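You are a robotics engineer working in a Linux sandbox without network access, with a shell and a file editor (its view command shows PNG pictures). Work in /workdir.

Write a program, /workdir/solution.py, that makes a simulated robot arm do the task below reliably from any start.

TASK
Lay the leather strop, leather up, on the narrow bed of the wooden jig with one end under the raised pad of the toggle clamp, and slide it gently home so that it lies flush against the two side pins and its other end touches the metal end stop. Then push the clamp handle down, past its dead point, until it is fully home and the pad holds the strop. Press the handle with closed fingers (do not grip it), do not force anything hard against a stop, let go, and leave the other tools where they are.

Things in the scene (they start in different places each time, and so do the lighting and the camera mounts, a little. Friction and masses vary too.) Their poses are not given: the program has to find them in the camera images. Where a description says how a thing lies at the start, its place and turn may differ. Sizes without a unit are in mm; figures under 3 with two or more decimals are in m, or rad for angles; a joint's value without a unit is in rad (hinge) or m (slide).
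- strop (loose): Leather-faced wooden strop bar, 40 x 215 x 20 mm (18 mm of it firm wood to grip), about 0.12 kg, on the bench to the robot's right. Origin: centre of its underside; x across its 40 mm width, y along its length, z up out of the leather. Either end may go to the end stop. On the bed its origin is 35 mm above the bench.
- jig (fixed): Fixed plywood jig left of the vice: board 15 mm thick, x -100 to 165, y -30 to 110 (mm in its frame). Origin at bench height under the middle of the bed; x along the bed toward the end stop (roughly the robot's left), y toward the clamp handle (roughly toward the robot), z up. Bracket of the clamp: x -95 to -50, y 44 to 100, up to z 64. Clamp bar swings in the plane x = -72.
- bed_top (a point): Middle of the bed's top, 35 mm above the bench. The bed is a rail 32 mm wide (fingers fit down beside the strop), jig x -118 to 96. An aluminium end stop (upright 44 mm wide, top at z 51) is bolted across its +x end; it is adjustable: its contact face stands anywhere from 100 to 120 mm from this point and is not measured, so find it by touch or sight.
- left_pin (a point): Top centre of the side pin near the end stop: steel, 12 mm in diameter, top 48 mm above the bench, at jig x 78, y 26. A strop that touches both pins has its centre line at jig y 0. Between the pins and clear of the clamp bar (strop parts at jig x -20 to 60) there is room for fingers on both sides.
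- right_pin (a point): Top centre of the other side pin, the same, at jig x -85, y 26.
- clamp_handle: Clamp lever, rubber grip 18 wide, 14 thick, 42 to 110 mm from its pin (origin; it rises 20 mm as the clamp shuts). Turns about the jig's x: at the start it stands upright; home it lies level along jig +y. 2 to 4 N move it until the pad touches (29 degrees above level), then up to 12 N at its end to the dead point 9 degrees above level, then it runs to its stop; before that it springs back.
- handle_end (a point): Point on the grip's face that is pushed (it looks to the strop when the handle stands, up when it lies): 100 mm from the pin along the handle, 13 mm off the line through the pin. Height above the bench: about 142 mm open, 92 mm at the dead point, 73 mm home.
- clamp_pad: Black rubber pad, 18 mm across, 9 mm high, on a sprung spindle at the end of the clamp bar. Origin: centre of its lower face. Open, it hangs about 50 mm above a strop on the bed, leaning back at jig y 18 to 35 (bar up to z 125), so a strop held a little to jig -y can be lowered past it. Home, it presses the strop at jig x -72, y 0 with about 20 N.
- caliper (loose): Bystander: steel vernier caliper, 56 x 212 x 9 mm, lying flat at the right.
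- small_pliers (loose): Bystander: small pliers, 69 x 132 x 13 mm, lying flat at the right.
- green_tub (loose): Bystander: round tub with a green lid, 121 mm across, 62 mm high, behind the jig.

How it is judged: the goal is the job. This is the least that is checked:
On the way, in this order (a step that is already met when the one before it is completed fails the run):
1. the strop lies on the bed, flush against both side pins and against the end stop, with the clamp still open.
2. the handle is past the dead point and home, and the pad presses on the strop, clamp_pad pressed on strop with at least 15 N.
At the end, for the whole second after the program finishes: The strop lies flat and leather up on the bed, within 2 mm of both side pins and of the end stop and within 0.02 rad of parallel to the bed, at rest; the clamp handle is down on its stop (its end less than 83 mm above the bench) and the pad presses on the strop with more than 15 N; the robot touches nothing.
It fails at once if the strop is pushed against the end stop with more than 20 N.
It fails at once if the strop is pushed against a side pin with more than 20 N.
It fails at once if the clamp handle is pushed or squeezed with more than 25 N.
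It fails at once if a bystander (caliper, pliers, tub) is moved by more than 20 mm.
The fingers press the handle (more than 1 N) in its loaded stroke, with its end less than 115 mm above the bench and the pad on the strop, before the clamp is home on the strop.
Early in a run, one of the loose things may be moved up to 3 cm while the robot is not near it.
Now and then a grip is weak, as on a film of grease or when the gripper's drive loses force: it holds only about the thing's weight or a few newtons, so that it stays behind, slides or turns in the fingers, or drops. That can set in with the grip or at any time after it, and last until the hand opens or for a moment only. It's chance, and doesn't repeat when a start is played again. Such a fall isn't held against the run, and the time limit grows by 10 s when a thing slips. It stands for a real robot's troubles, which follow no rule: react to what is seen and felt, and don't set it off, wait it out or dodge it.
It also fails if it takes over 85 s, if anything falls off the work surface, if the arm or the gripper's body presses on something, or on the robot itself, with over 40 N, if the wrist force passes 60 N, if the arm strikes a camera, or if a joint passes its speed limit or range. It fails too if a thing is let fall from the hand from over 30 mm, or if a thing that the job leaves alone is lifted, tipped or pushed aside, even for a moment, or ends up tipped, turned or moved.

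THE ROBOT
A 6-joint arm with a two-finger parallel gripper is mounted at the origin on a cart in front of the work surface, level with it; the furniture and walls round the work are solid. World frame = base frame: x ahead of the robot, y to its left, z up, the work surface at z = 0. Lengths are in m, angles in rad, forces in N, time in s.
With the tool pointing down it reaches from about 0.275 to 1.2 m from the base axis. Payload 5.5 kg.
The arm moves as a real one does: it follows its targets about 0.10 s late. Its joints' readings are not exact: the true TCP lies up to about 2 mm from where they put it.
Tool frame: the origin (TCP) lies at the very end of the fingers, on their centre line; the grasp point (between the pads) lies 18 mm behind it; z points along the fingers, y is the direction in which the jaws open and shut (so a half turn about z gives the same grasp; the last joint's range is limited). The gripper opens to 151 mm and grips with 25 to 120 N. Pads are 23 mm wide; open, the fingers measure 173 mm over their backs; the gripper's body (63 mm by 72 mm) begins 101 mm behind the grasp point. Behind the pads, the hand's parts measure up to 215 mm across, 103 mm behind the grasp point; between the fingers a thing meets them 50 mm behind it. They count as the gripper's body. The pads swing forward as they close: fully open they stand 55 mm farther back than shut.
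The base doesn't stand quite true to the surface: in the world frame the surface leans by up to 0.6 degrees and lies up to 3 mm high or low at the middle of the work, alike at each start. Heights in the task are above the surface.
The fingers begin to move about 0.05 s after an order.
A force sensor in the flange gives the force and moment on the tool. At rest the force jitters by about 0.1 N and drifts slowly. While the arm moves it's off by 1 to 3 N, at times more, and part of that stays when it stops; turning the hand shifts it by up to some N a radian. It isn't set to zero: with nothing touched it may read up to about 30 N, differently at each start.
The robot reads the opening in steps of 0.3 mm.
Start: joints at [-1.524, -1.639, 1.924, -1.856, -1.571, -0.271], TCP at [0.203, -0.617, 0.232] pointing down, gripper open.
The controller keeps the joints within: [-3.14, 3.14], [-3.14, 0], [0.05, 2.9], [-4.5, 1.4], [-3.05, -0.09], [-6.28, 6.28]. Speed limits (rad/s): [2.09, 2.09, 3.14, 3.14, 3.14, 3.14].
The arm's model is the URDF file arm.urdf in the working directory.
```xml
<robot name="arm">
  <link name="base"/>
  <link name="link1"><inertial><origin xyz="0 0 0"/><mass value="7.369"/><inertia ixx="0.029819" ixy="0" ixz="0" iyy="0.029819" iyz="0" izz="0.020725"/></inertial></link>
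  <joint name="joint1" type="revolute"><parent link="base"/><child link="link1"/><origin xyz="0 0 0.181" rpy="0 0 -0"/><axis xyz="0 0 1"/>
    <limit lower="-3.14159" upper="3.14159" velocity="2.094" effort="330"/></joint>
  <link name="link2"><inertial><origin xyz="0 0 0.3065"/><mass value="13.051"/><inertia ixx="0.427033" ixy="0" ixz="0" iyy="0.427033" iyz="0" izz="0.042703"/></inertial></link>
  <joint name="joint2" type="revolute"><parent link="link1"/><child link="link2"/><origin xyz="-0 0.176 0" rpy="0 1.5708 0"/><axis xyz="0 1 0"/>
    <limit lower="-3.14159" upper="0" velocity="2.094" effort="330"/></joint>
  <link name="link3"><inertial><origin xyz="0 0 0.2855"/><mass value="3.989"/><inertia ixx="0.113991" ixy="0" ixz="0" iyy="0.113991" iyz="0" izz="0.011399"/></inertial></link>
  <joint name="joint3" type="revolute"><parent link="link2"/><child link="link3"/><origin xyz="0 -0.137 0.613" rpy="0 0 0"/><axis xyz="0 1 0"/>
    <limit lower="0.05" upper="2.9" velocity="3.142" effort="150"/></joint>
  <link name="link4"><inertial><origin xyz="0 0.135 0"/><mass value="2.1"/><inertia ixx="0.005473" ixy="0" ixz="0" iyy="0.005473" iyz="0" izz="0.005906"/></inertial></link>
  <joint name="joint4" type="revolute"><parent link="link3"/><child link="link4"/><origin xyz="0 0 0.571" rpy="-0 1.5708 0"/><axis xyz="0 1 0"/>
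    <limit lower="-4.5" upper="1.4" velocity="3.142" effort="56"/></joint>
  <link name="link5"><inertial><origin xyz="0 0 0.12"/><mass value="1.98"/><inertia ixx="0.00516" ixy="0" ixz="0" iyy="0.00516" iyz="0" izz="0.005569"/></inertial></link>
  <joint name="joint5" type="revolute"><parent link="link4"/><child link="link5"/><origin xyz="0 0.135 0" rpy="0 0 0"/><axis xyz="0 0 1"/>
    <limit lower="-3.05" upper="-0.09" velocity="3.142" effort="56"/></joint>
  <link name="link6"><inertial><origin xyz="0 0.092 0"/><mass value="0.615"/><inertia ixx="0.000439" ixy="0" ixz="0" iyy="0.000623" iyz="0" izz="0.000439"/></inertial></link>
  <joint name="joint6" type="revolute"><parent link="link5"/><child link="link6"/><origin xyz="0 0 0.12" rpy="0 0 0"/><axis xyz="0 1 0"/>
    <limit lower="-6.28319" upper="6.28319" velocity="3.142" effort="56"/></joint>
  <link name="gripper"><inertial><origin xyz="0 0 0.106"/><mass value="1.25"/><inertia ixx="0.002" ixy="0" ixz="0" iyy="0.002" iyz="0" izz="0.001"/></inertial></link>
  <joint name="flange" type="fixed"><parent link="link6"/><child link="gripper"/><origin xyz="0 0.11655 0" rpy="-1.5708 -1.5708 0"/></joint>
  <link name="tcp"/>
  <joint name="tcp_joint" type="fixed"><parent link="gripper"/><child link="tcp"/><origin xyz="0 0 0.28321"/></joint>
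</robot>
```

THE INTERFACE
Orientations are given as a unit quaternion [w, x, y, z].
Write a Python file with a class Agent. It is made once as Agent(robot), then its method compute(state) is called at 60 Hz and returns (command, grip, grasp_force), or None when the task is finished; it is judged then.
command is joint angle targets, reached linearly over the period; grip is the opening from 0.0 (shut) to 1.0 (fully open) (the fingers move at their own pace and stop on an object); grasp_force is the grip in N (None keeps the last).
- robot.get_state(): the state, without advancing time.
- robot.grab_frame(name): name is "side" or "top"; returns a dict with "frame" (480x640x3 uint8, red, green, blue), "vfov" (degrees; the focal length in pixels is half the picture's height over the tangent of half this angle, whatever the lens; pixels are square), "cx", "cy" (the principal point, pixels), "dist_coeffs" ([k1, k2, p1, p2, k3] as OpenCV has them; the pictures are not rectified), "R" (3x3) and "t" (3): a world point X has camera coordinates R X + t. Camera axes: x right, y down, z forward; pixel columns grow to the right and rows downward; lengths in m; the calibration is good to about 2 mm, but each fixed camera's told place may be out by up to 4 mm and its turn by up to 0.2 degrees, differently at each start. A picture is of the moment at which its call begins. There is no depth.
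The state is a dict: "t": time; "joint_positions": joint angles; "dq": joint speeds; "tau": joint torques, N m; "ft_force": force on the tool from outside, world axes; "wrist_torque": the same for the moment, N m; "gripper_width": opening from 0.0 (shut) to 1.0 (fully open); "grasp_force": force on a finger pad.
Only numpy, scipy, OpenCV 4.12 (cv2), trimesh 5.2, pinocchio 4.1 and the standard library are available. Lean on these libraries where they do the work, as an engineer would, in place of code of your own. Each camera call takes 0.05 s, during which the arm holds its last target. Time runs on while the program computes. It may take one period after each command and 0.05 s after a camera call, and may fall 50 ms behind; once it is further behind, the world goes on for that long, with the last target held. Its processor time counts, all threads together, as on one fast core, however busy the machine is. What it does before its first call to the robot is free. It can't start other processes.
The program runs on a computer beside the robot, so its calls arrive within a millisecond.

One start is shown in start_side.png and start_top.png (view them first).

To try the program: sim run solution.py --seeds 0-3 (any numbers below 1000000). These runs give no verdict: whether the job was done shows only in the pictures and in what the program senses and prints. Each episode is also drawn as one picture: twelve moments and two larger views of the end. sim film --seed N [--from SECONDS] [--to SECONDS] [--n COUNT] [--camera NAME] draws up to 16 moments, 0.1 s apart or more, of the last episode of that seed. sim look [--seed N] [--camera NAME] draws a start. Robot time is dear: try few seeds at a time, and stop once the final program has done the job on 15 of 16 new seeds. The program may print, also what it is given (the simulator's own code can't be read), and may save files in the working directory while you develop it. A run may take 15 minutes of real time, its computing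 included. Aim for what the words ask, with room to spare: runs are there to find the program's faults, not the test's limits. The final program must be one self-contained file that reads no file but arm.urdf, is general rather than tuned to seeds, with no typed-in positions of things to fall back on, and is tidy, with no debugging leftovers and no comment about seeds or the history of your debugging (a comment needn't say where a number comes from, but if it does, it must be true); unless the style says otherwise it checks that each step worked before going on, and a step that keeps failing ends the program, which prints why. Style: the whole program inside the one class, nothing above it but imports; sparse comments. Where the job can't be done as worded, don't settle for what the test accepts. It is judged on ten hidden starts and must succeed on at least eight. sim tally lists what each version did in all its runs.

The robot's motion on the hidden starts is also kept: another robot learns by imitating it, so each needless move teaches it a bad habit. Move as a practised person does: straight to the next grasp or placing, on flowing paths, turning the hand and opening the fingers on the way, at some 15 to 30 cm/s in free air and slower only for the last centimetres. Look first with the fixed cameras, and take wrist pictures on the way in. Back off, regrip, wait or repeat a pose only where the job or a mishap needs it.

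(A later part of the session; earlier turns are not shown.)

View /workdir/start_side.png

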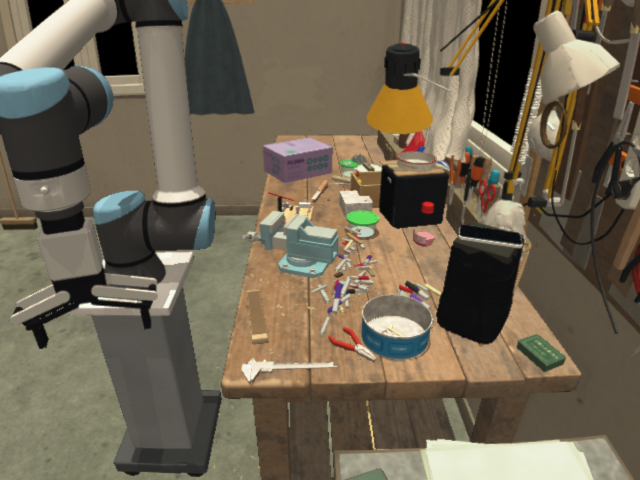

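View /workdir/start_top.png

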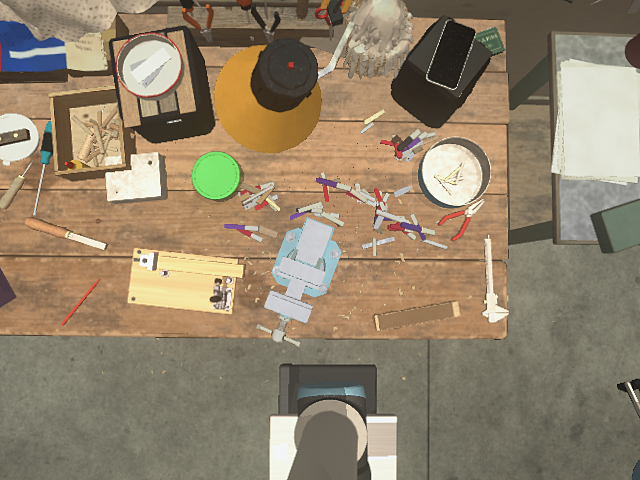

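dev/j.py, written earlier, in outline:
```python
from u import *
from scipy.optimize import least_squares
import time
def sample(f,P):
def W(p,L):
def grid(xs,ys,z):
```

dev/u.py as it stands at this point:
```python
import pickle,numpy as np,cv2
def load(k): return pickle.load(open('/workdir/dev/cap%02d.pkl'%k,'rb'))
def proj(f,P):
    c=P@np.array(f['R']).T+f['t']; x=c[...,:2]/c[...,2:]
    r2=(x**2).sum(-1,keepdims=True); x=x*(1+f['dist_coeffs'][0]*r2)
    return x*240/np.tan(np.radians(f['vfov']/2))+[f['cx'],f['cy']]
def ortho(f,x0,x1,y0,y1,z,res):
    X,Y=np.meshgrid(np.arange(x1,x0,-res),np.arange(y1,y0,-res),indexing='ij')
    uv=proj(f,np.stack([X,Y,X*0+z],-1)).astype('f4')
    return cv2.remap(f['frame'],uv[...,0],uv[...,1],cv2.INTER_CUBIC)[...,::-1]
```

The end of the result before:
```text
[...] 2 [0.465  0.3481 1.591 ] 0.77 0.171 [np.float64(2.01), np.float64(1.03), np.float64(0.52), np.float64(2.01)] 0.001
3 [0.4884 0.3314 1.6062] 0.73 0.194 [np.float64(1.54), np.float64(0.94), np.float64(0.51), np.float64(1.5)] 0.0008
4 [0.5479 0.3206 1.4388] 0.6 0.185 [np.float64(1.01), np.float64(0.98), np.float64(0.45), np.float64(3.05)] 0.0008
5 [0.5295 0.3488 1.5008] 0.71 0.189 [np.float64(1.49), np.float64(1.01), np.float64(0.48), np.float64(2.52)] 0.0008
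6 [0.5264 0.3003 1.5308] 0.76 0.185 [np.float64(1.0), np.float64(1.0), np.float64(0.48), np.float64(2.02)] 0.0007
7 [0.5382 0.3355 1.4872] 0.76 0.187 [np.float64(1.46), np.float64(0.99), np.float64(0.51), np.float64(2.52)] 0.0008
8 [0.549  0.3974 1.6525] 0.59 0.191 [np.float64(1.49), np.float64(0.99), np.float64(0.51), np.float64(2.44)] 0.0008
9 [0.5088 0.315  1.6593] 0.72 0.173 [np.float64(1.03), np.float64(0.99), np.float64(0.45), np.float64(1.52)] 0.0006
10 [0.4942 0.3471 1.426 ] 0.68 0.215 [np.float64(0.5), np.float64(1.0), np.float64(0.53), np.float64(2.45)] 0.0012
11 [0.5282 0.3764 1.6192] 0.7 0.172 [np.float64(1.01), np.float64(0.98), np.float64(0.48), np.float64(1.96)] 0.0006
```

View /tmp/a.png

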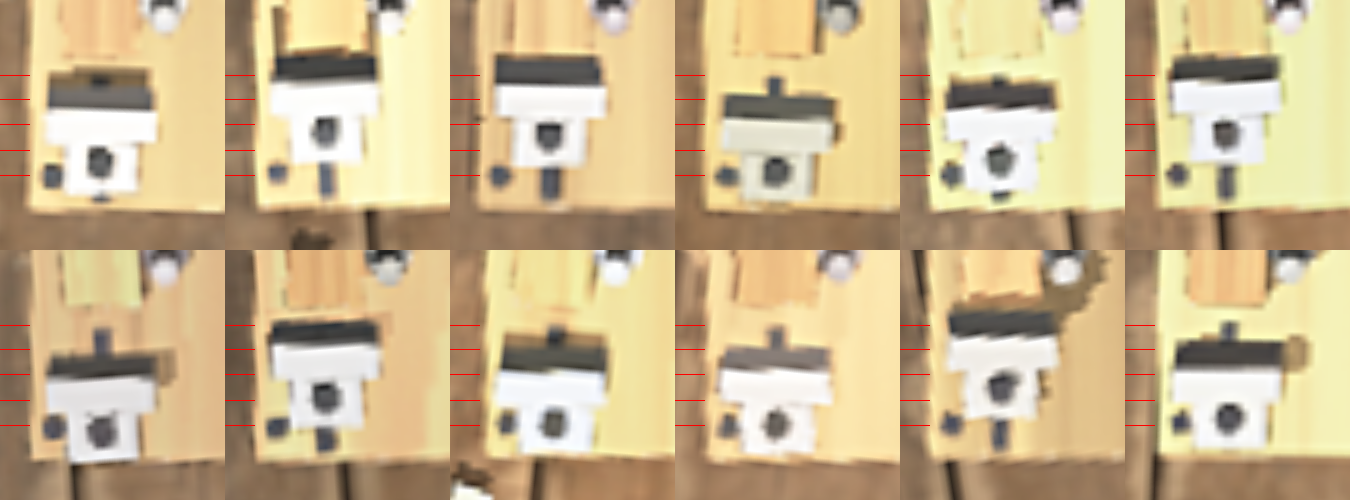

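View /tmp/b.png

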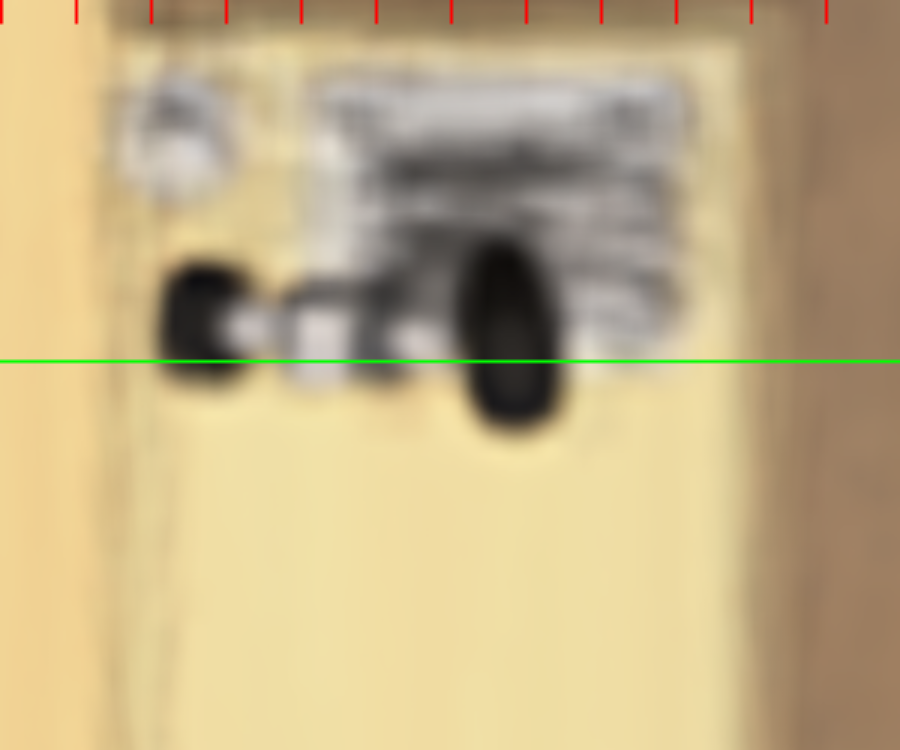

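```bash
cd /workdir/dev; cat > s.py <<'E'
from j import *
from scipy.optimize import minimize
np.set_printoptions(suppress=True,linewidth=200)
def strop(f):
    f['f']=f['frame'].astype('f4')
    res=.004;xs=np.arange(.25,.75,res);ys=np.arange(-.5,.7,res)
    im=np.log(sample(f,grid(xs,ys,.02))+8)
    mean=cv2.blur(im,(3,3));sd=np.sqrt(np.maximum(cv2.blur(im*im,(3,3))-mean**2,0).mean(-1))
    rg=im[...,0]-im[...,1];gb=im[...,1]-im[...,2]
    return np.vstack([np.clip(sd*4000,0,255),np.clip((rg)*700,0,255),np.clip(gb*500,0,255)]).astype('u1')
ims=[strop(load(k)['top']) for k in (0,3,4,6,8,10)]
cv2.imwrite('/tmp/a.png',cv2.resize(np.vstack([np.hstack(ims[:3]),np.hstack(ims[3:])]),None,fx=2,fy=2,interpolation=0))
E
python3 s.py
```

View /tmp/a.png

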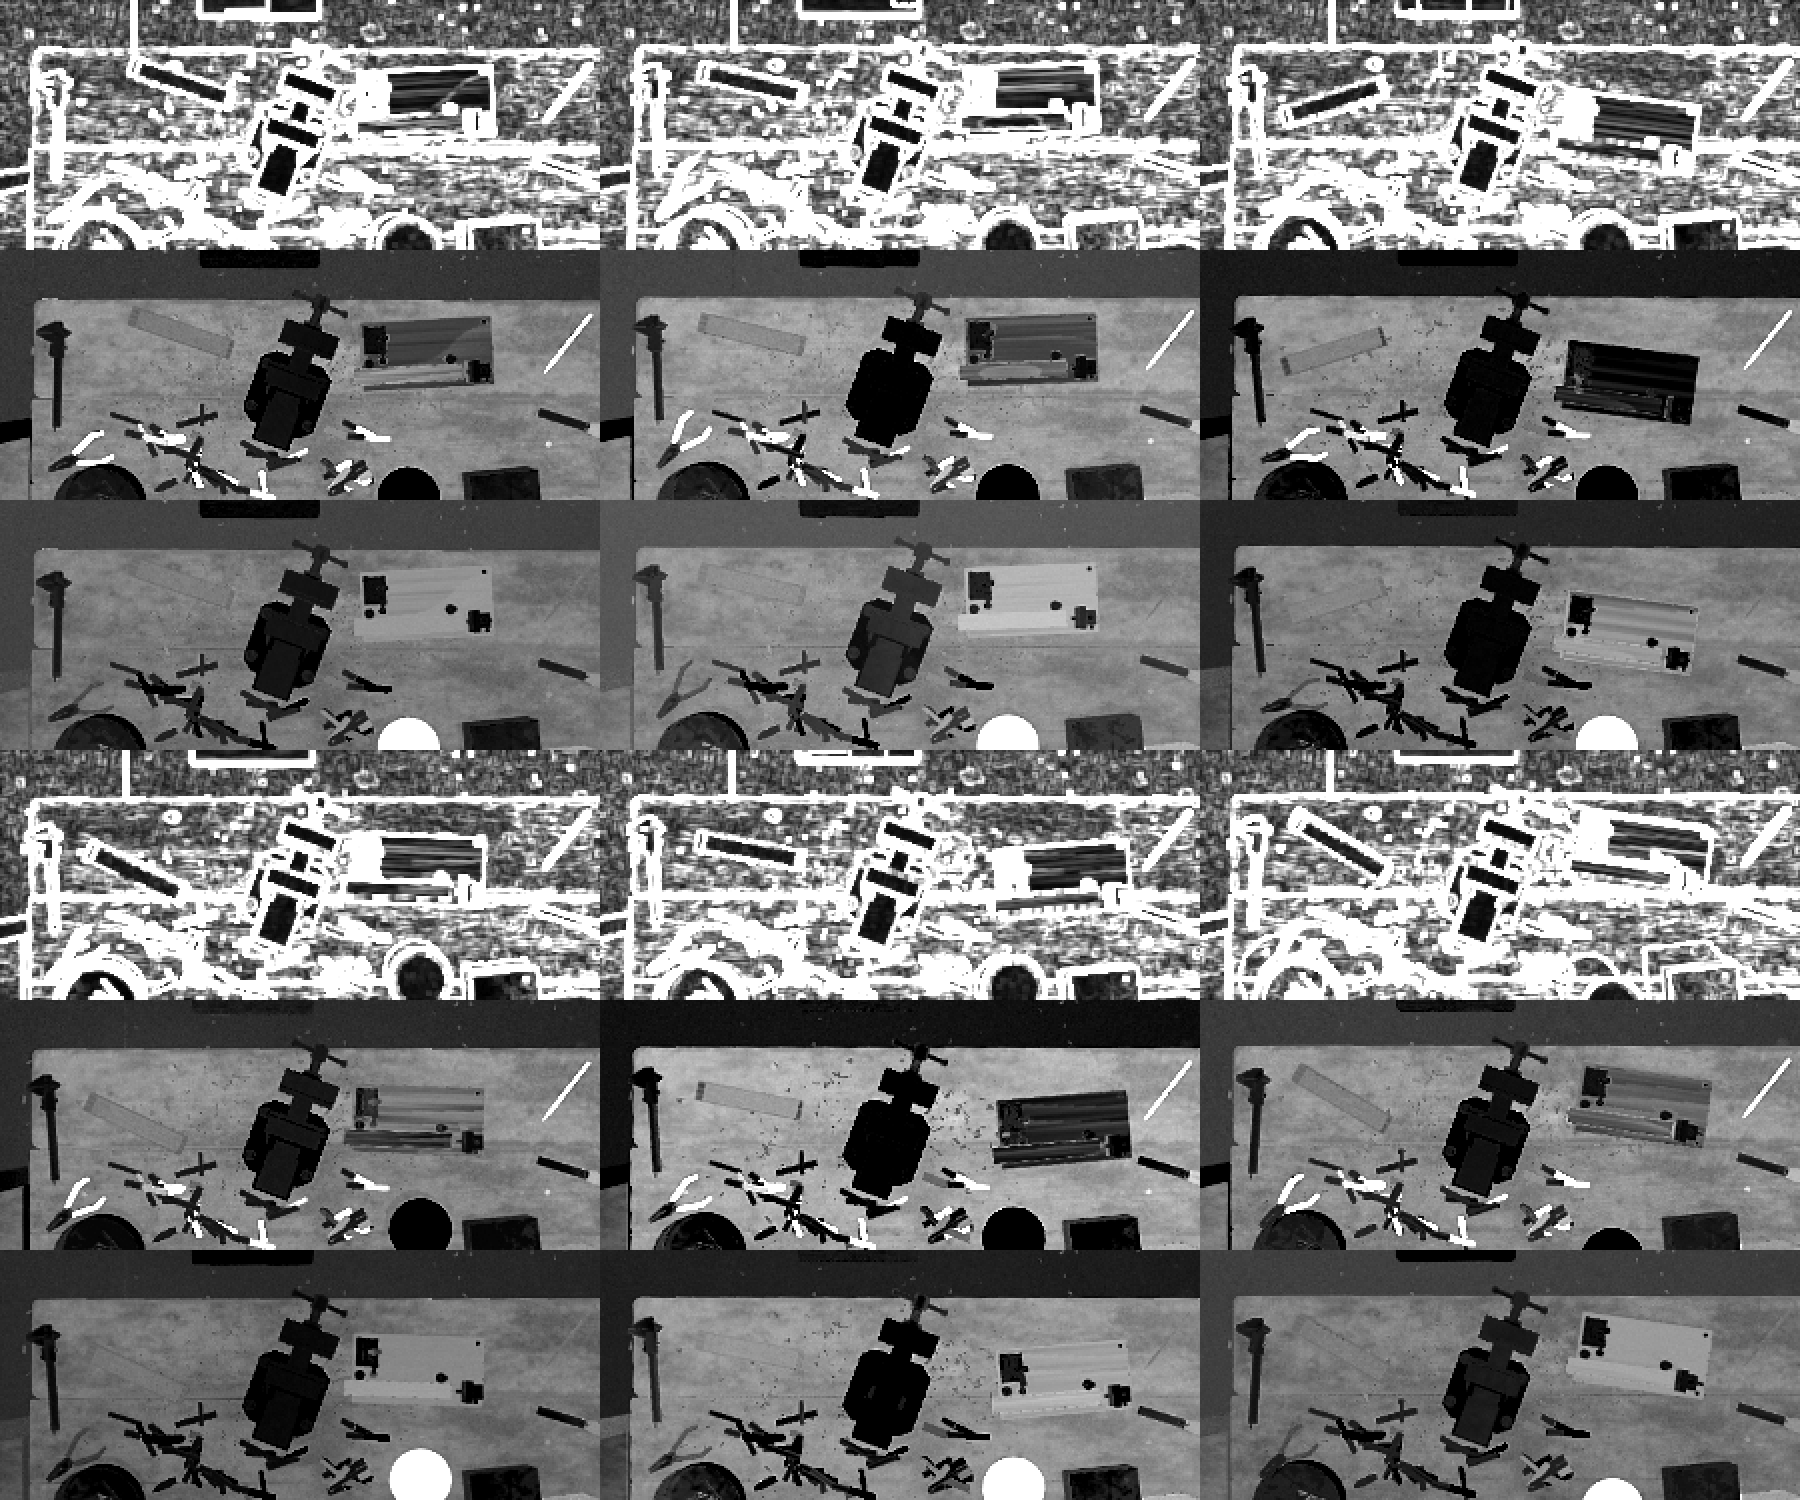

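```bash
cd /workdir/dev; cat > s.py <<'E'
from j import *
np.set_printoptions(suppress=True,linewidth=200,precision=3)
def strop(f):
    f['f']=f['frame'].astype('f4')
    res=.004;xs=np.arange(.25,.75,res);ys=np.arange(-.5,.7,res)
    im=np.log(sample(f,grid(xs,ys,.02))+8)
    mean=cv2.blur(im,(3,3));sd=np.sqrt(np.maximum(cv2.blur(im*im,(3,3))-mean**2,0).mean(-1))
    med=np.median(im.reshape(-1,3),0); d=mean-med
    m=((sd<.015)&(abs(d[...,0]-d[...,2])<.2)&(d[...,1]<.2)).astype('f4')
    g=grid(np.arange(-30,31)*res,np.arange(-30,31)*res,0);best=(-9,)
    for a in np.radians(np.arange(0,180,4)):
        l=W((0,0,-a),g);dd=np.maximum(abs(l[...,0])-.09,abs(l[...,1])-.012)
        ins=dd<0;out=(dd>.004)&(dd<.014)
        s=cv2.filter2D(m,-1,(ins/ins.sum()-out/out.sum()).astype('f4'),borderType=0)
        i,j=np.unravel_index(s.argmax(),s.shape)
        if s[i,j]>best[0]:best=(s[i,j],xs[i],ys[j],a)
    p=np.array(best[1:])
    E=np.array([(x,s*.02,.02,0,s) for x in np.arange(-.085,.086,.005) for s in(1,-1)]+[(s*.097,y,.02,s,0) for y in np.arange(-.012,.013,.003) for s in(1,-1)])
    L=E[:,:3];N=np.c_[E[:,3:],0*E[:,0]]
    for span in(.012,.006,.006):
        s=np.arange(-span,span+1e-6,.0005)
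        pr=np.log(sample(f,W(p,L[:,None]+N[:,None]*s[:,None]))+8)
        v=np.where(N[:,:1]!=0,pr[...,1],pr[...,0]-pr[...,1])
        gr=cv2.GaussianBlur(np.gradient(v,axis=1),(9,1),2)
        d=s[gr.argmax(1)]
        A=np.c_[N[:,:2],L[:,0]*N[:,1]-L[:,1]*N[:,0]]
        r=least_squares(lambda v:A@v-d,np.zeros(3),loss='soft_l1',f_scale=.0007)
        p=np.r_[W(p,np.r_[r.x[:2],0])[:2],p[2]+r.x[2]]
    c=np.log(sample(f,W(p,grid(np.arange(-.08,.08,.004),np.arange(-.01,.01,.004),.02)))+8).mean((0,1))
    print(p,best[0],np.median(r.fun[:70])*1e3,np.median(r.fun[70:])*1e3,r.fun.std()*1e3,c-med,c[0]-c[1],c[1]-c[2])
    return sample(f,W(p,grid(np.arange(-.13,.13,.001),np.arange(-.04,.04,.001),.02)))
ims=[strop(load(k)['top']) for k in range(12)]
m=np.mean(ims,0);l=np.log(m+8)
for i in list(range(10,40))+list(range(222,245)): print(i-130,m[i,30:50].mean(0).round())
for i in list(range(14,26))+list(range(54,66)): print(i-40,m[60:200,i].mean(0).round())
cv2.imwrite('/tmp/a.png',np.hstack(ims+[m]).astype('u1')[...,::-1])
E
python3 s.py
```

View /tmp/a.png

```text
[ 0.415 -0.136  1.241] 0.84249085 -0.9860527507292852 1.9513901831913456 1.4040473225571848 [-0.11  -0.114 -0.163] 0.17403936 0.24864006
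[ 0.509 -0.168  1.61 ] 0.8892989 -0.5623004185991176 1.4418545430452532 1.423246895414167 [-0.1   -0.114 -0.163] 0.18743658 0.26332617
[ 0.492 -0.23   1.625] 0.88191885 -0.9641874162022487 1.9626211397186992 1.4125592212051863 [-0.115 -0.116 -0.163] 0.17764854 0.23448467
[ 0.417 -0.195  1.339] 0.8681319 -0.5568832296380083 2.2304046067049095 1.3199443337626313 [-0.12 -0.13 -0.18] 0.19968033 0.28847456
[ 0.45  -0.232  1.873] 0.83882785 -0.988475853722279 1.9790450415338567 1.4298846542579076 [-0.11  -0.102 -0.139] 0.18425703 0.26531267
[ 0.41  -0.157  1.63 ] 0.8597786 -0.8975850161294249 1.9372978695159482 1.3409266949756384 [-0.112 -0.107 -0.16 ] 0.21011496 0.28187895
[ 0.497 -0.228  1.134] 0.8745388 -1.0311555939914876 1.530584845286616 1.8887328804851127 [-0.097 -0.095 -0.123] 0.18128586 0.23210573
[ 0.44  -0.203  0.928] 0.8289963 -0.5240834232034599 1.9288275457666368 1.4306413921172516 [-0.112 -0.105 -0.162] 0.18170452 0.25548363
[ 0.45  -0.2    1.379] 0.8921933 -0.5179930374873207 1.5519571261321425 1.3516350635566488 [-0.108 -0.103 -0.163] 0.22284985 0.29966068
[ 0.424 -0.235  1.379] 0.8591202 -0.5176106434532637 2.3784420841004983 1.3769257261245016 [-0.128 -0.133 -0.179] 0.19598484 0.25282717
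[ 0.447 -0.215  1.041] 0.8141264 -1.0275867980594464 2.102378680915734 1.522237514641861 [-0.101 -0.119 -0.163] 0.18384123 0.24679613
[ 0.488 -0.231  1.844] 0.86080587 -0.9282650490132905 1.9595926609318297 1.360603464120901 [-0.099 -0.095 -0.156] 0.18647623 0.26066685
-120 [151. 121.  92.]
-119 [149. 120.  91.]
-118 [149. 119.  91.]
-117 [148. 118.  90.]
-116 [147. 117.  89.]
-115 [145. 115.  87.]
-114 [142. 113.  86.]
-113 [144. 115.  88.]
-112 [155. 126.  97.]
-111 [173. 143. 111.]
-110 [193. 163. 127.]
-109 [210. 179. 140.]
-108 [219. 189. 148.]
-107 [222. 192. 151.]
-106 [222. 192. 151.]
-105 [221. 191. 150.]
-104 [221. 191. 150.]
-103 [222. 192. 150.]
-102 [223. 193. 152.]
-101 [225. 195. 153.]
-100 [227. 198. 155.]
-99 [228. 198. 156.]
-98 [224. 193. 152.]
-97 [212. 181. 142.]
-96 [191. 161. 126.]
-95 [167. 140. 108.]
-94 [147. 121.  93.]
-93 [135. 110.  83.]
-92 [131. 107.  80.]
-91 [132. 108.  81.]
92 [133. 108.  81.]
93 [132. 108.  81.]
94 [145. 120.  92.]
95 [175. 148. 115.]
96 [209. 180. 141.]
97 [229. 200. 156.]
98 [236. 206. 162.]
99 [236. 206. 162.]
100 [234. 205. 161.]
101 [223. 193. 152.]
102 [190. 163. 128.]
103 [146. 124.  97.]
104 [113.  94.  73.]
105 [105.  85.  66.]
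106 [118.  94.  72.]
107 [138. 110.  83.]
108 [154. 122.  93.]
109 [160. 128.  97.]
110 [161. 129.  98.]
111 [160. 128.  98.]
112 [159. 128.  97.]
113 [159. 127.  97.]
114 [158. 126.  96.]
-26 [161. 129.  98.]
-25 [160. 128.  97.]
-24 [158. 126.  96.]
-23 [155. 123.  94.]
-22 [149. 120.  92.]
-21 [142. 116.  89.]
-20 [140. 116.  90.]
-19 [145. 122.  95.]
-18 [151. 126.  98.]
-17 [147. 123.  94.]
-16 [140. 115.  87.]
-15 [135. 110.  83.]
14 [134. 109.  82.]
15 [136. 111.  83.]
16 [138. 113.  86.]
17 [141. 117.  89.]
18 [144. 120.  92.]
19 [145. 120.  93.]
20 [142. 116.  90.]
21 [139. 112.  85.]
22 [142. 113.  85.]
23 [149. 118.  89.]
24 [156. 123.  93.]
25 [159. 126.  95.]
```

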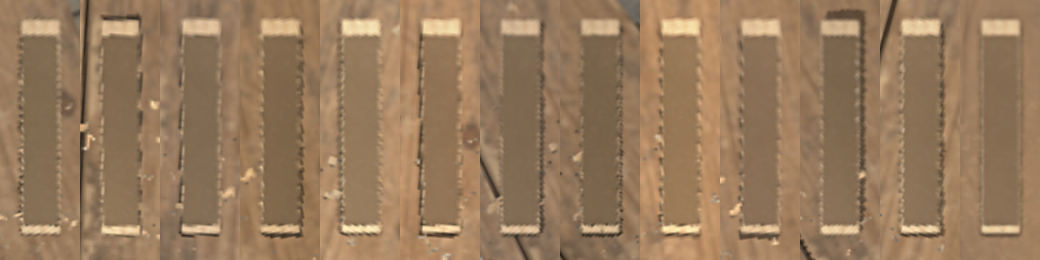

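```bash
cd /workdir/dev; cat > v.py <<'E'
from u import *
import pinocchio as pin
d=load(0)
rows=[]
for z in (.12,.135,.15,.165):
    a=ortho(d['top'],.3,.65,-.05,.22,z,.0008).astype('f4');b=ortho(d['side'],.3,.65,-.05,.22,z,.0008).astype('f4')
    e=cv2.Canny(a.astype('u1'),60,140); b[e>0]=(0,0,255); rows.append(b.astype('u1'))
cv2.imwrite('/tmp/a.png',np.hstack(rows))
m=pin.buildModelFromUrdf('../arm.urdf');D=m.createData();pin.framesForwardKinematics(m,D,d['st']['joint_positions']);print(D.oMf[m.getFrameId('tcp')])
E
python3 v.py
```

View /tmp/a.png

```text
  R =
    0.312492    -0.949921 -8.28151e-06
   -0.949921    -0.312492  1.83746e-05
-2.00423e-05  2.12488e-06           -1
  p =  0.203098 -0.617459  0.232001
```

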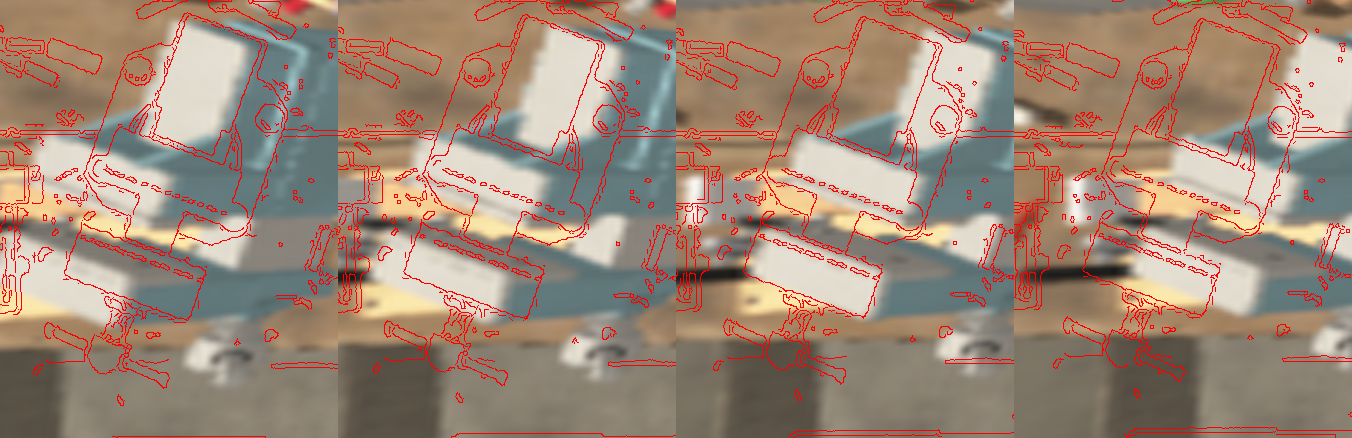

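```bash
cd /workdir; cat > solution.py <<'E'
from collections import deque

import cv2
import numpy as np
import pinocchio as pin
from scipy.interpolate import BSpline
from scipy.optimize import least_squares


class Agent:
    """Poses are arrays (x, y, z, yaw); the hand always points down."""

    DT = 1 / 60
    LAG = 6  # periods by which the arm trails its targets
    MAX_OPENING = 0.151
    HALF_LENGTH = 0.1075
    LEATHER_HALF, LEATHER_SHIFT = 0.0952, 0.004  # the leather lies nearer to one end
    BED_Z = 0.035
    CLAMP_X = -0.072
    CARRY_Z = 0.19
    GRIP_Z = 0.003

    class Failure(Exception):
        pass

    def __init__(self, robot):
        cv2.setNumThreads(1)
        self.robot = robot
        self.model = pin.buildModelFromUrdf("arm.urdf")
        self.data = self.model.createData()
        self.tcp = self.model.getFrameId("tcp")
        self.opening, self.grip_force = self.MAX_OPENING, 40.0
        self.forces, self.trail = deque(maxlen=60), deque(maxlen=60)
        self.leather = None
        self.q = None
        self.job = self.run()

    def compute(self, state):
        self.state = state
        self.forces.append(np.r_[state["ft_force"], state["wrist_torque"]])
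        if self.q is None:
            self.q = np.array(state["joint_positions"])
            self.pose = self.forward(self.q)
        try:
            next(self.job)
        except StopIteration:
            return None
        except self.Failure as why:
            print("Giving up:", why)
            return None
        self.trail.append(self.pose.copy())
        self.q = self.inverse(self.pose)
        return self.q, self.opening / self.MAX_OPENING, self.grip_force

    # Geometry

    @staticmethod
    def turn(yaw):
        c, s = np.cos(yaw), np.sin(yaw)
        return np.array([[c, -s, 0], [s, c, 0], [0, 0, 1]])

    @staticmethod
    def grid(xs, ys, z=0.0):
        return np.stack(np.broadcast_arrays(xs[:, None], ys[None, :], z), -1)

    def to_world(self, frame, points):
        return np.asarray(points) @ self.turn(frame[3]).T + frame[:3]

    def to_local(self, frame, points):
        return (np.asarray(points) - frame[:3]) @ self.turn(frame[3])

    def hand_at(self, frame, x, y, z):
        """Hand pose at a point of the frame, with the jaws across the frame's x."""
        yaw = frame[3] + np.pi * round((self.pose[3] - frame[3]) / np.pi)
        return np.r_[self.to_world(frame, (x, y, z)), yaw]

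    def forward(self, q):
        pin.framesForwardKinematics(self.model, self.data, q)
        tcp = self.data.oMf[self.tcp]
        return np.r_[tcp.translation, np.arctan2(tcp.rotation[1, 0], tcp.rotation[0, 0])]

    def inverse(self, pose):
        goal = pin.SE3(self.turn(pose[3]) @ np.diag([1.0, -1.0, -1.0]), pose[:3])
        q = self.q
        for _ in range(3):
            pin.framesForwardKinematics(self.model, self.data, q)
            error = pin.log6(self.data.oMf[self.tcp].actInv(goal)).vector
            q = q + np.linalg.solve(pin.computeFrameJacobian(self.model, self.data, q, self.tcp), error)
        return q

    # Vision

    def look(self, name="top"):
        view = self.robot.grab_frame(name)
        view["log"] = cv2.log(view["frame"].astype(np.float32) + 8)
        return view

    @staticmethod
    def sample(view, points):
        """Log colour seen at a 2-D array of world points."""
        cam = points @ np.asarray(view["R"]).T + view["t"]
        xy = cam[..., :2] / cam[..., 2:]
        r2 = (xy**2).sum(-1, keepdims=True)
        k1, k2, p1, p2, k3 = view["dist_coeffs"]
        xy = xy * (1 + r2 * (k1 + r2 * (k2 + r2 * k3)) + 2 * (xy @ [p2, p1])[..., None]) + r2 * [p2, p1]
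        focal = view["frame"].shape[0] / 2 / np.tan(np.radians(view["vfov"]) / 2)
        uv = (xy * focal + [view["cx"], view["cy"]]).astype(np.float32)
        return cv2.remap(view["log"], uv, None, cv2.INTER_LINEAR, borderMode=cv2.BORDER_REPLICATE)

    def best_rectangle(self, mask, cells, half, rim, yaws):
        """Score and pose of the rectangle that is most filled by the mask and least on its rim."""
        step = cells[1, 0, 0] - cells[0, 0, 0]
        n = int((np.hypot(*half) + rim[1]) / step)
        patch = self.grid(np.arange(-n, n + 1) * step, np.arange(-n, n + 1) * step)
        best = -np.inf, None
        for yaw in yaws:
            out = (abs(patch @ self.turn(yaw))[..., :2] - half).max(-1)
            inner, outer = out < 0, (out > rim[0]) & (out < rim[1])
            kernel = (inner / inner.sum() - outer / outer.sum()).astype(np.float32)
            score = cv2.filter2D(mask.astype(np.float32), -1, kernel, borderType=cv2.BORDER_CONSTANT)
            at = np.unravel_index(score.argmax(), score.shape)
            if score[at] > best[0]:
                best = score[at], np.r_[cells[at], yaw]
        return best

    def profiles(self, view, frame, edges, span):
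        """Colours across edges given as rows (x, y, z, normal x, normal y)."""
        steps = np.arange(-span, span + 1e-6, 0.0005)
        normals = np.c_[edges[:, 3:], np.zeros(len(edges))]
        return steps, self.sample(view, self.to_world(frame, edges[:, None, :3] + normals[:, None] * steps[:, None]))

    @staticmethod
    def steepest_rise(steps, values):
        slope = cv2.GaussianBlur(np.gradient(values, axis=1), (9, 1), 2)
        return steps[slope.argmax(1)]

    def fit_edges(self, frame, edges, offsets):
        """Move the frame onto the edges found; the long sides may share a bias."""
        x, y, _, nx, ny = edges.T
        a = np.c_[nx, ny, x * ny - y * nx, abs(ny)]
        fit = least_squares(lambda v: a @ v - offsets, np.linalg.lstsq(a, offsets, rcond=None)[0],
                            jac=lambda v: a, loss="soft_l1", f_scale=0.0007, max_nfev=12)
        moved = np.r_[self.to_world(frame, (*fit.x[:2], 0)), frame[3] + fit.x[2]]
        return moved, np.mean(abs(fit.fun) < 0.0025)

    def find_jig(self, view):
        cells = self.grid(np.arange(0.25, 0.85, 0.005), np.arange(-0.1, 0.8, 0.005), 0.015)
        colour = self.sample(view, cells)
        self.bench = np.median(colour.reshape(-1, 3), axis=0)
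        rel = colour - self.bench
        pale_wood = (rel[..., 1] > 0.25) & (rel[..., 0] - rel[..., 2] > -0.2)
        _, board = self.best_rectangle(pale_wood, cells, (0.1325, 0.07), (0, 0.02), np.radians(np.arange(58, 123, 4)))
        jig = np.r_[self.to_world(board, (-0.0325, -0.04, -0.015)), board[3]]
        edges = np.array([(x, 0.11, 0.015, 0, 1) for x in np.arange(-0.09, 0.16, 0.003)]
                         + [(x, -0.03, 0.015, 0, -1) for x in np.arange(-0.09, 0.16, 0.003)]
                         + [(0.1645, y, 0.015, 1, 0) for y in np.arange(0.025, 0.105, 0.004)]
                         + [(-0.1165, y, 0.035, -1, 0) for y in np.arange(-0.012, 0.013, 0.002)])
        for span in (0.015, 0.006, 0.004):
            steps, colours = self.profiles(view, jig, edges, span)
            jig, agreed = self.fit_edges(jig, edges, self.steepest_rise(steps, -np.exp(colours[..., 1])))
        if agreed < 0.6:
            raise self.Failure("the jig is not to be seen")
        return jig

    def find_stop(self, view):
        """Jig x of the stop's face: the edge between its dark face and its bright top."""
        edges = np.array([(0.11, y, 0.051, 1, 0) for y in np.arange(-0.016, 0.017, 0.002)])
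        steps, colours = self.profiles(view, self.jig, edges, 0.014)
        return float(np.clip(0.11 + np.median(self.steepest_rise(steps, np.exp(colours[..., 2]))), 0.1, 0.12))

    def unlike_leather(self, colours, leather):
        d = colours - leather
        return np.sqrt((6 * (d[..., 0] - d[..., 1]))**2 + (2 * (d[..., 1] - d[..., 2]))**2 + d[..., 1]**2)

    def fit_strop(self, view, guess):
        """Refine a pose of the strop's top face, which may be partly hidden. None if it isn't there."""
        face = guess.copy()
        sides = np.array([(x, s * 0.019, 0, 0, s) for x in np.arange(-0.088, 0.089, 0.004) for s in (1, -1)])
        ends = np.array([(s * self.LEATHER_HALF, y, 0, s, 0) for y in np.arange(-0.012, 0.013, 0.003) for s in (1, -1)])
        for span in (0.013, 0.007, 0.005):
            middle = self.sample(view, self.to_world(face, self.grid(np.linspace(-0.08, 0.08, 40), np.linspace(-0.006, 0.006, 3))))
            middle = middle.reshape(-1, 3)
            if self.leather is not None:
                middle = middle[self.unlike_leather(middle, self.leather) < 0.3]
            if len(middle) < 20:
                return None
            leather = np.median(middle, axis=0)
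            steps, colours = self.profiles(view, face, sides, span)
            unlike = self.unlike_leather(colours, leather)
            side_seen = (unlike[:, 0] < 0.2) & (colours[:, -1, 0] - colours[:, -1, 2] > 0.2)
            side_at = self.steepest_rise(steps, np.minimum(unlike, 0.3))
            steps, colours = self.profiles(view, face, ends, span + 0.004)
            bare_wood = (colours[..., 1] > leather[1] + 0.3) & (colours[..., 0] - colours[..., 2] > 0.15)
            end_seen = (self.unlike_leather(colours[:, 0], leather) < 0.3) & bare_wood.any(1)
            end_at = self.steepest_rise(steps, np.exp(colours[..., 1]))
            if side_seen.sum() < 20 or end_seen.sum() < 5:
                return None
            face, agreed = self.fit_edges(face, np.r_[sides[side_seen], ends[end_seen]],
                                          np.r_[side_at[side_seen], end_at[end_seen]])
        if agreed < 0.7:
            return None
        if self.leather is None:
            self.leather = leather
        return face

    def find_strop(self, view):
        cells = self.grid(np.arange(0.28, 0.72, 0.004), np.arange(-0.42, 0.6, 0.004), 0.02)
        colour = self.sample(view, cells)
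        mean = cv2.blur(colour, (3, 3))
        rel = mean - self.bench
        smooth = (cv2.blur(colour**2, (3, 3)) - mean**2).mean(-1) < 0.015**2
        mask = smooth & (abs(rel[..., 0] - rel[..., 2]) < 0.2) & (rel[..., 1] < 0.2)
        _, guess = self.best_rectangle(mask, cells, (0.09, 0.012), (0.004, 0.014), np.radians(np.arange(0, 180, 5)))
        face = self.fit_strop(view, guess)
        if face is None:
            return None
        tips = self.sample(view, self.to_world(face, self.grid(np.array([-0.107, 0.107]), np.linspace(-0.012, 0.012, 9))))
        if tips[0, :, 1].mean() < tips[1, :, 1].mean():
            face[3] += np.pi
        return face

    def strop_under(self, face):
        return np.r_[self.to_world(face, (-self.LEATHER_SHIFT, 0, -0.02)), face[3]]

    # Motion and touch

    def wrench(self, n=2):
        return np.mean(list(self.forces)[-n:], axis=0)

    def width(self):
        return self.state["gripper_width"] * self.MAX_OPENING

    def wait(self, seconds):
        for _ in range(round(seconds / self.DT)):
            yield

    def path(self, via, speed=0.3, start=0.0, end=0.0, accel=0.7):
        """Poses, one per period, along a smooth curve from here, guided by `via`, to its last pose."""
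        points = np.array([self.pose, *via])
        degree = min(2, len(points) - 1)
        knots = np.r_[np.zeros(degree), np.linspace(0, 1, len(points) - degree + 1), np.ones(degree)]
        curve = BSpline(knots, points, degree)(np.linspace(0, 1, 300))
        steps = np.diff(curve, axis=0) * [1, 1, 1, 0.2]
        ds = np.linalg.norm(steps, axis=1) + 1e-9
        bend = np.linalg.norm(np.diff(steps / ds[:, None], axis=0), axis=1) / ds[1:]
        v2 = np.r_[start**2, np.minimum(speed**2, 1.2 * accel / (bend + 1e-6)), end**2]
        room = 2 * accel * np.r_[0, np.cumsum(ds)]
        v2 = np.minimum(np.minimum.accumulate(v2 - room) + room, np.minimum.accumulate((v2 + room)[::-1])[::-1] - room)
        v = np.sqrt(np.maximum(v2, 1e-8))
        times = np.r_[0, np.cumsum(2 * ds / (v[1:] + v[:-1]))]
        ticks = np.linspace(0, times[-1], max(1, round(times[-1] / self.DT)) + 1)[1:]
        return np.stack([np.interp(ticks, times, c) for c in curve.T], 1)

    def move(self, via, **timing):
        for self.pose in self.path(via, **timing):
            yield

    def feel(self, direction, reach, speed, threshold):
        """Creep until something pushes back. True on contact."""
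        self.mark = 'feel'
        rest = self.wrench(4)
        for _ in range(int(reach / speed / self.DT)):
            self.pose = self.pose + np.r_[direction, 0] * speed * self.DT
            yield
            if (rest - self.wrench())[:3] @ direction > threshold:
                self.mark = 'hit'
                self.pose = self.trail[-self.LAG].copy()
                yield from self.wait(0.4)
                for _ in range(30):
                    self.pose = self.pose - np.r_[direction, 0] * 0.002 * self.DT
                    self.mark = 'back'
                    yield
                    if (rest - self.wrench())[:3] @ direction < 1.0:
                        break
                yield from self.wait(0.2)
                return True
        return False

    # The job

    def handle_tip(self, angle, along):
        """Jig position of the shut fingertips when their edge lies on the grip, `along` from its pin."""
        open_share = (1 - np.cos(angle - np.radians(9))) / (1 - np.cos(np.radians(81)))
        pin_y, pin_z = 0.080 - 0.005 * open_share**2, 0.0625 - 0.0205 * open_share
        c, s = np.cos(angle), np.sin(angle)
        return self.CLAMP_X, pin_y + along * c - 0.013 * s - 0.011, pin_z + along * s + 0.013 * c

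    def run(self):
        view = self.look()
        self.jig = jig = self.find_jig(view)
        self.stop = self.find_stop(view)
        face = self.find_strop(view)
        strop = self.strop_under(face)
        print(jig, self.stop, strop)
        self.opening = 0.075
        self.mark = 'approach'
        yield from self.move([self.hand_at(strop, 0, 0, 0.12), self.hand_at(strop, 0, 0, self.GRIP_Z)])
        self.opening = 0.0
        self.mark = 'close'
        yield from self.wait(1.0)
        self.mark = 'carry'
        x = self.stop - self.HALF_LENGTH - 0.012
        z = self.BED_Z + self.GRIP_Z
        yield from self.move([self.hand_at(strop, 0, 0, self.CARRY_Z), self.hand_at(jig, -0.35, 0.03, self.CARRY_Z), self.hand_at(jig, x-0.06, -0.015, self.CARRY_Z),
                              self.hand_at(jig, x, -0.015, self.CARRY_Z), self.hand_at(jig, x, -0.015, 0.13), self.hand_at(jig, x, -0.012, z + 0.012)], end=0.008)
        axes = self.turn(jig[3]).T
        for d in (-axes[2], axes[1], axes[0]):
            hit = yield from self.feel(d, 0.025, 0.008, 4)
            print(hit, self.to_local(jig, self.pose[:3]))
        here = self.to_local(jig, self.pose[:3])
        self.look()
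        jig = np.r_[self.to_world(jig, (0, here[1], 0)), jig[3]]
        self.opening = 0.065
        self.mark = 'open'
        yield from self.wait(0.6)
        self.mark = 'up'
        yield from self.move([self.hand_at(jig, here[0], 0, 0.15)])
        self.look()
        self.opening = 0.0
        tip = self.handle_tip(np.pi / 2, 0.095)
        yield from self.move([self.hand_at(jig, tip[0], 0.01, 0.15), self.hand_at(jig, tip[0], tip[1] - 0.01, tip[2])])
        yield from self.wait(0.3)
        self.mark = 'handle'
        rest = self.wrench(4)
        for self.pose in self.path([self.hand_at(jig, *self.handle_tip(a, 0.096)) for a in np.radians(np.arange(90, 2, -3))], speed=0.04):
            yield
            if np.linalg.norm((self.wrench() - rest)[:3]) > 19:
                print('too hard')
                break
        hit = yield from self.feel(-axes[2], 0.015, 0.008, 5)
        print(hit, self.to_local(jig, self.pose[:3]))
        self.mark = 'leave'
        yield from self.move([self.pose + [0, 0, 0.06, 0]])
        self.look()
E
cat > dev/wrap.py <<'E'

import pickle, os, time as _time
_A = Agent
class Agent(_A):
    mark = ''
    def __init__(s, r):
        _A.__init__(s, r); s.L = []; s.V = []
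    def look(s, name='top'):
        v = _A.look(s, name); s.V.append((s.state['t'], name, s.q.copy(), {k: x for k, x in v.items() if k != 'log'})); return v
    def compute(s, st):
        try:
            out = _A.compute(s, st)
        except Exception:
            import traceback; traceback.print_exc(); out = None
        g = s.job; names = []
        while g is not None and hasattr(g, 'gi_code'):
            names.append(g.gi_code.co_name); g = g.gi_yieldfrom
        s.L.append(dict(t=st['t'], cmd=s.pose.copy(), q=np.array(st['joint_positions']), F=np.r_[st['ft_force'], st['wrist_torque']], w=st['gripper_width'], g=st['grasp_force'], mark=s.mark + '/'.join(names[1:])))
        if out is None:
            tag = '%d' % round(s.jig0[1] * 1e5 if hasattr(s, 'jig0') else s.jig[1] * 1e5)
            pickle.dump(dict(L=s.L, V=s.V, jig=s.jig), open('dev/log_%s.pkl' % tag, 'wb')); print('log', tag)
        return out
E
cat > dev/off.py <<'E'
import sys,time;sys.path.insert(0,'/workdir');import os;os.chdir('/workdir')
from u import *
from solution import Agent
np.set_printoptions(suppress=True,precision=4,linewidth=200)
class R:
    def grab_frame(s,n): return dict(s.d[n])
for k in range(12):
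    r=R();r.d=load(k);a=Agent(r);t=time.process_time();v=a.look();a.jig=a.find_jig(v);st=a.find_stop(v);t1=time.process_time();f=a.find_strop(v);t2=time.process_time();f2=a.fit_strop(v,f)
    print(k,a.jig,round(st,4),f,f2-f,np.array([t1-t,t2-t1,time.process_time()-t2]))
E
cd dev; OMP_NUM_THREADS=1 python3 off.py
```

```text
Traceback (most recent call last):
  File "/workdir/dev/off.py", line 8, in <module>
    r=R();r.d=load(k);a=Agent(r);t=time.process_time();v=a.look();a.jig=a.find_jig(v);st=a.find_stop(v);t1=time.process_time();f=a.find_strop(v);t2=time.process_time();f2=a.fit_strop(v,f)
                                                                                                                                                                           ~~~~~~~~~~~^^^^^
  File "/workdir/solution.py", line 177, in fit_strop
    face = guess.copy()
           ^^^^^^^^^^
AttributeError: 'NoneType' object has no attribute 'copy'
```

```bash
cd /workdir/dev; sed 's/            if side_seen.sum() < 20/            print(face,side_seen.sum(),end_seen.sum(),np.round(side_at[:16]*1e3,1),np.round(end_at*1e3,1))\n&/; s/^        if agreed < 0.7:/        print(agreed)\n&/' ../solution.py > sol_dbg.py; sed 's/from solution/from sol_dbg/' off.py > off2.py; OMP_NUM_THREADS=1 python3 off2.py 2>&1 | head -30
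```

```text
[ 0.416  -0.136   0.02    1.2217] 90 18 [-2.5  4.  -3.  -0.5 -3.   3.  -2.5  3.  -2.5  3.  -2.5 -1.  -2.   2.5 -2.5  3. ] [ 0.5  1.   0.   2.  -1.   1.   0.   1.5 -1.   1.  -1.   1.  -0.5  1.5 -1.   1.   0.   1.5]
[ 0.4151 -0.1366  0.02    1.2622] 90 18 [ 1.   1.  -0.5 -3.  -0.  -0.  -0.5  1.  -0.   1.  -0.5 -3.   1.5  0.5 -1.   1. ] [ 0.   0.5  0.   0.5  0.5  1.  -0.5  0.5  0.5  0.5  0.   0.   0.   0.   1.   0.5  1.   0. ]
[ 0.4151 -0.1367  0.02    1.2617] 90 18 [ 1.   1.  -0.5 -3.5 -0.  -5.  -0.5  0.5 -0.   0.5 -0.5 -3.   1.5 -5.  -1.   1. ] [ 0.   0.5  0.   0.5  0.5  1.   0.   0.5  0.5  0.5  0.5  0.   0.   0.   1.   0.   1.  -0.5]
0.6944444444444444
Traceback (most recent call last):
  File "/workdir/dev/off2.py", line 8, in <module>
    r=R();r.d=load(k);a=Agent(r);t=time.process_time();v=a.look();a.jig=a.find_jig(v);st=a.find_stop(v);t1=time.process_time();f=a.find_strop(v);t2=time.process_time();f2=a.fit_strop(v,f)
                                                                                                                                                                           ~~~~~~~~~~~^^^^^
  File "/workdir/dev/sol_dbg.py", line 177, in fit_strop
    face = guess.copy()
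           ^^^^^^^^^^
AttributeError: 'NoneType' object has no attribute 'copy'
```

```bash
cd /workdir; python3 - <<'E'
s=open('solution.py').read()
s=s.replace("""            unlike = self.unlike_leather(colours, leather)
            side_seen = (unlike[:, 0] < 0.2) & (colours[:, -1, 0] - colours[:, -1, 2] > 0.2)
            side_at = self.steepest_rise(steps, np.minimum(unlike, 0.3))
""","""            d = colours - leather
            redder_or_paler = 6 * (d[..., 0] - d[..., 1]) + 3 * np.maximum(d[..., 1] - 0.25, 0)
            side_seen = (self.unlike_leather(colours[:, 0], leather) < 0.2) & (colours[:, -1, 0] - colours[:, -1, 2] > 0.2)
            side_at = self.steepest_rise(steps, redder_or_paler)
""")
open('solution.py','w').write(s)
E
cd dev;  sed 's/^        if agreed < 0.7:/        print(agreed)\n&/' ../solution.py > sol_dbg.py; OMP_NUM_THREADS=1 python3 off2.py 2>&1 | head -40
```

```text
0.9444444444444444
0.9444444444444444
0 [0.4965 0.3227 0.     1.6209] 0.114 [ 0.4145 -0.1365  0.02    1.241 ] [-0.     -0.      0.      0.0001] [0.1843 0.4025 0.0104]
0.9074074074074074
0.9074074074074074
1 [0.551  0.3905 0.     1.4883] 0.1025 [ 0.5089 -0.1675  0.02    1.615 ] [ 0.     -0.      0.     -0.0002] [0.13   0.4337 0.0088]
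0.9814814814814815
0.9814814814814815
2 [0.4654 0.3486 0.     1.5936] 0.104 [ 0.4925 -0.2297  0.02    1.6241] [ 0.      0.      0.     -0.0002] [0.1345 0.4517 0.0089]
0.9907407407407407
0.9907407407407407
3 [0.4887 0.3316 0.     1.6072] 0.118 [ 0.4175 -0.1955  0.02    1.3383] [-0.     -0.      0.      0.0004] [0.1315 0.455  0.0104]
0.9722222222222222
0.9722222222222222
4 [0.5483 0.3212 0.     1.4408] 0.113 [ 0.4504 -0.2317  0.02    1.8735] [ 0.     -0.      0.     -0.0001] [0.1551 0.4477 0.0083]
0.9814814814814815
0.9814814814814815
5 [0.5298 0.3494 0.     1.5038] 0.1025 [ 0.4104 -0.1574  0.02    1.6311] [ 0.     -0.0001  0.      0.0003] [0.5942 0.4193 0.0093]
0.9351851851851852
0.9351851851851852
6 [0.5267 0.3009 0.     1.5332] 0.12 [ 0.4967 -0.2276  0.02    1.1327] [-0.     -0.      0.     -0.0005] [0.1433 0.4201 0.0112]
0.9626168224299065
0.9532710280373832
7 [0.5386 0.3361 0.     1.4894] 0.1075 [ 0.4403 -0.2036  0.02    0.9274] [-0.     -0.      0.      0.0003] [0.3542 0.5119 0.0117]
0.9907407407407407
0.9907407407407407
8 [0.5493 0.3979 0.     1.6538] 0.1185 [ 0.4496 -0.1999  0.02    1.3767] [ 0.     -0.0001  0.      0.0006] [0.1347 0.4229 0.0076]
0.9907407407407407
0.9907407407407407
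9 [0.509  0.3153 0.     1.6606] 0.118 [ 0.4242 -0.2349  0.02    1.379 ] [-0.     -0.      0.      0.0003] [0.2056 0.4281 0.0087]
0.9532710280373832
0.9528301886792453
10 [0.4942 0.3476 0.     1.4265] 0.1045 [ 0.4468 -0.215   0.02    1.039 ] [-0.      0.      0.     -0.0002] [0.3245 0.4431 0.0102]
0.9629629629629629
0.9629629629629629
11 [0.5283 0.3766 0.     1.6208] 0.118 [ 0.4884 -0.231   0.02    1.8441] [0.     0.     0.     0.0002] [0.3892 0.4302 0.0087]
```

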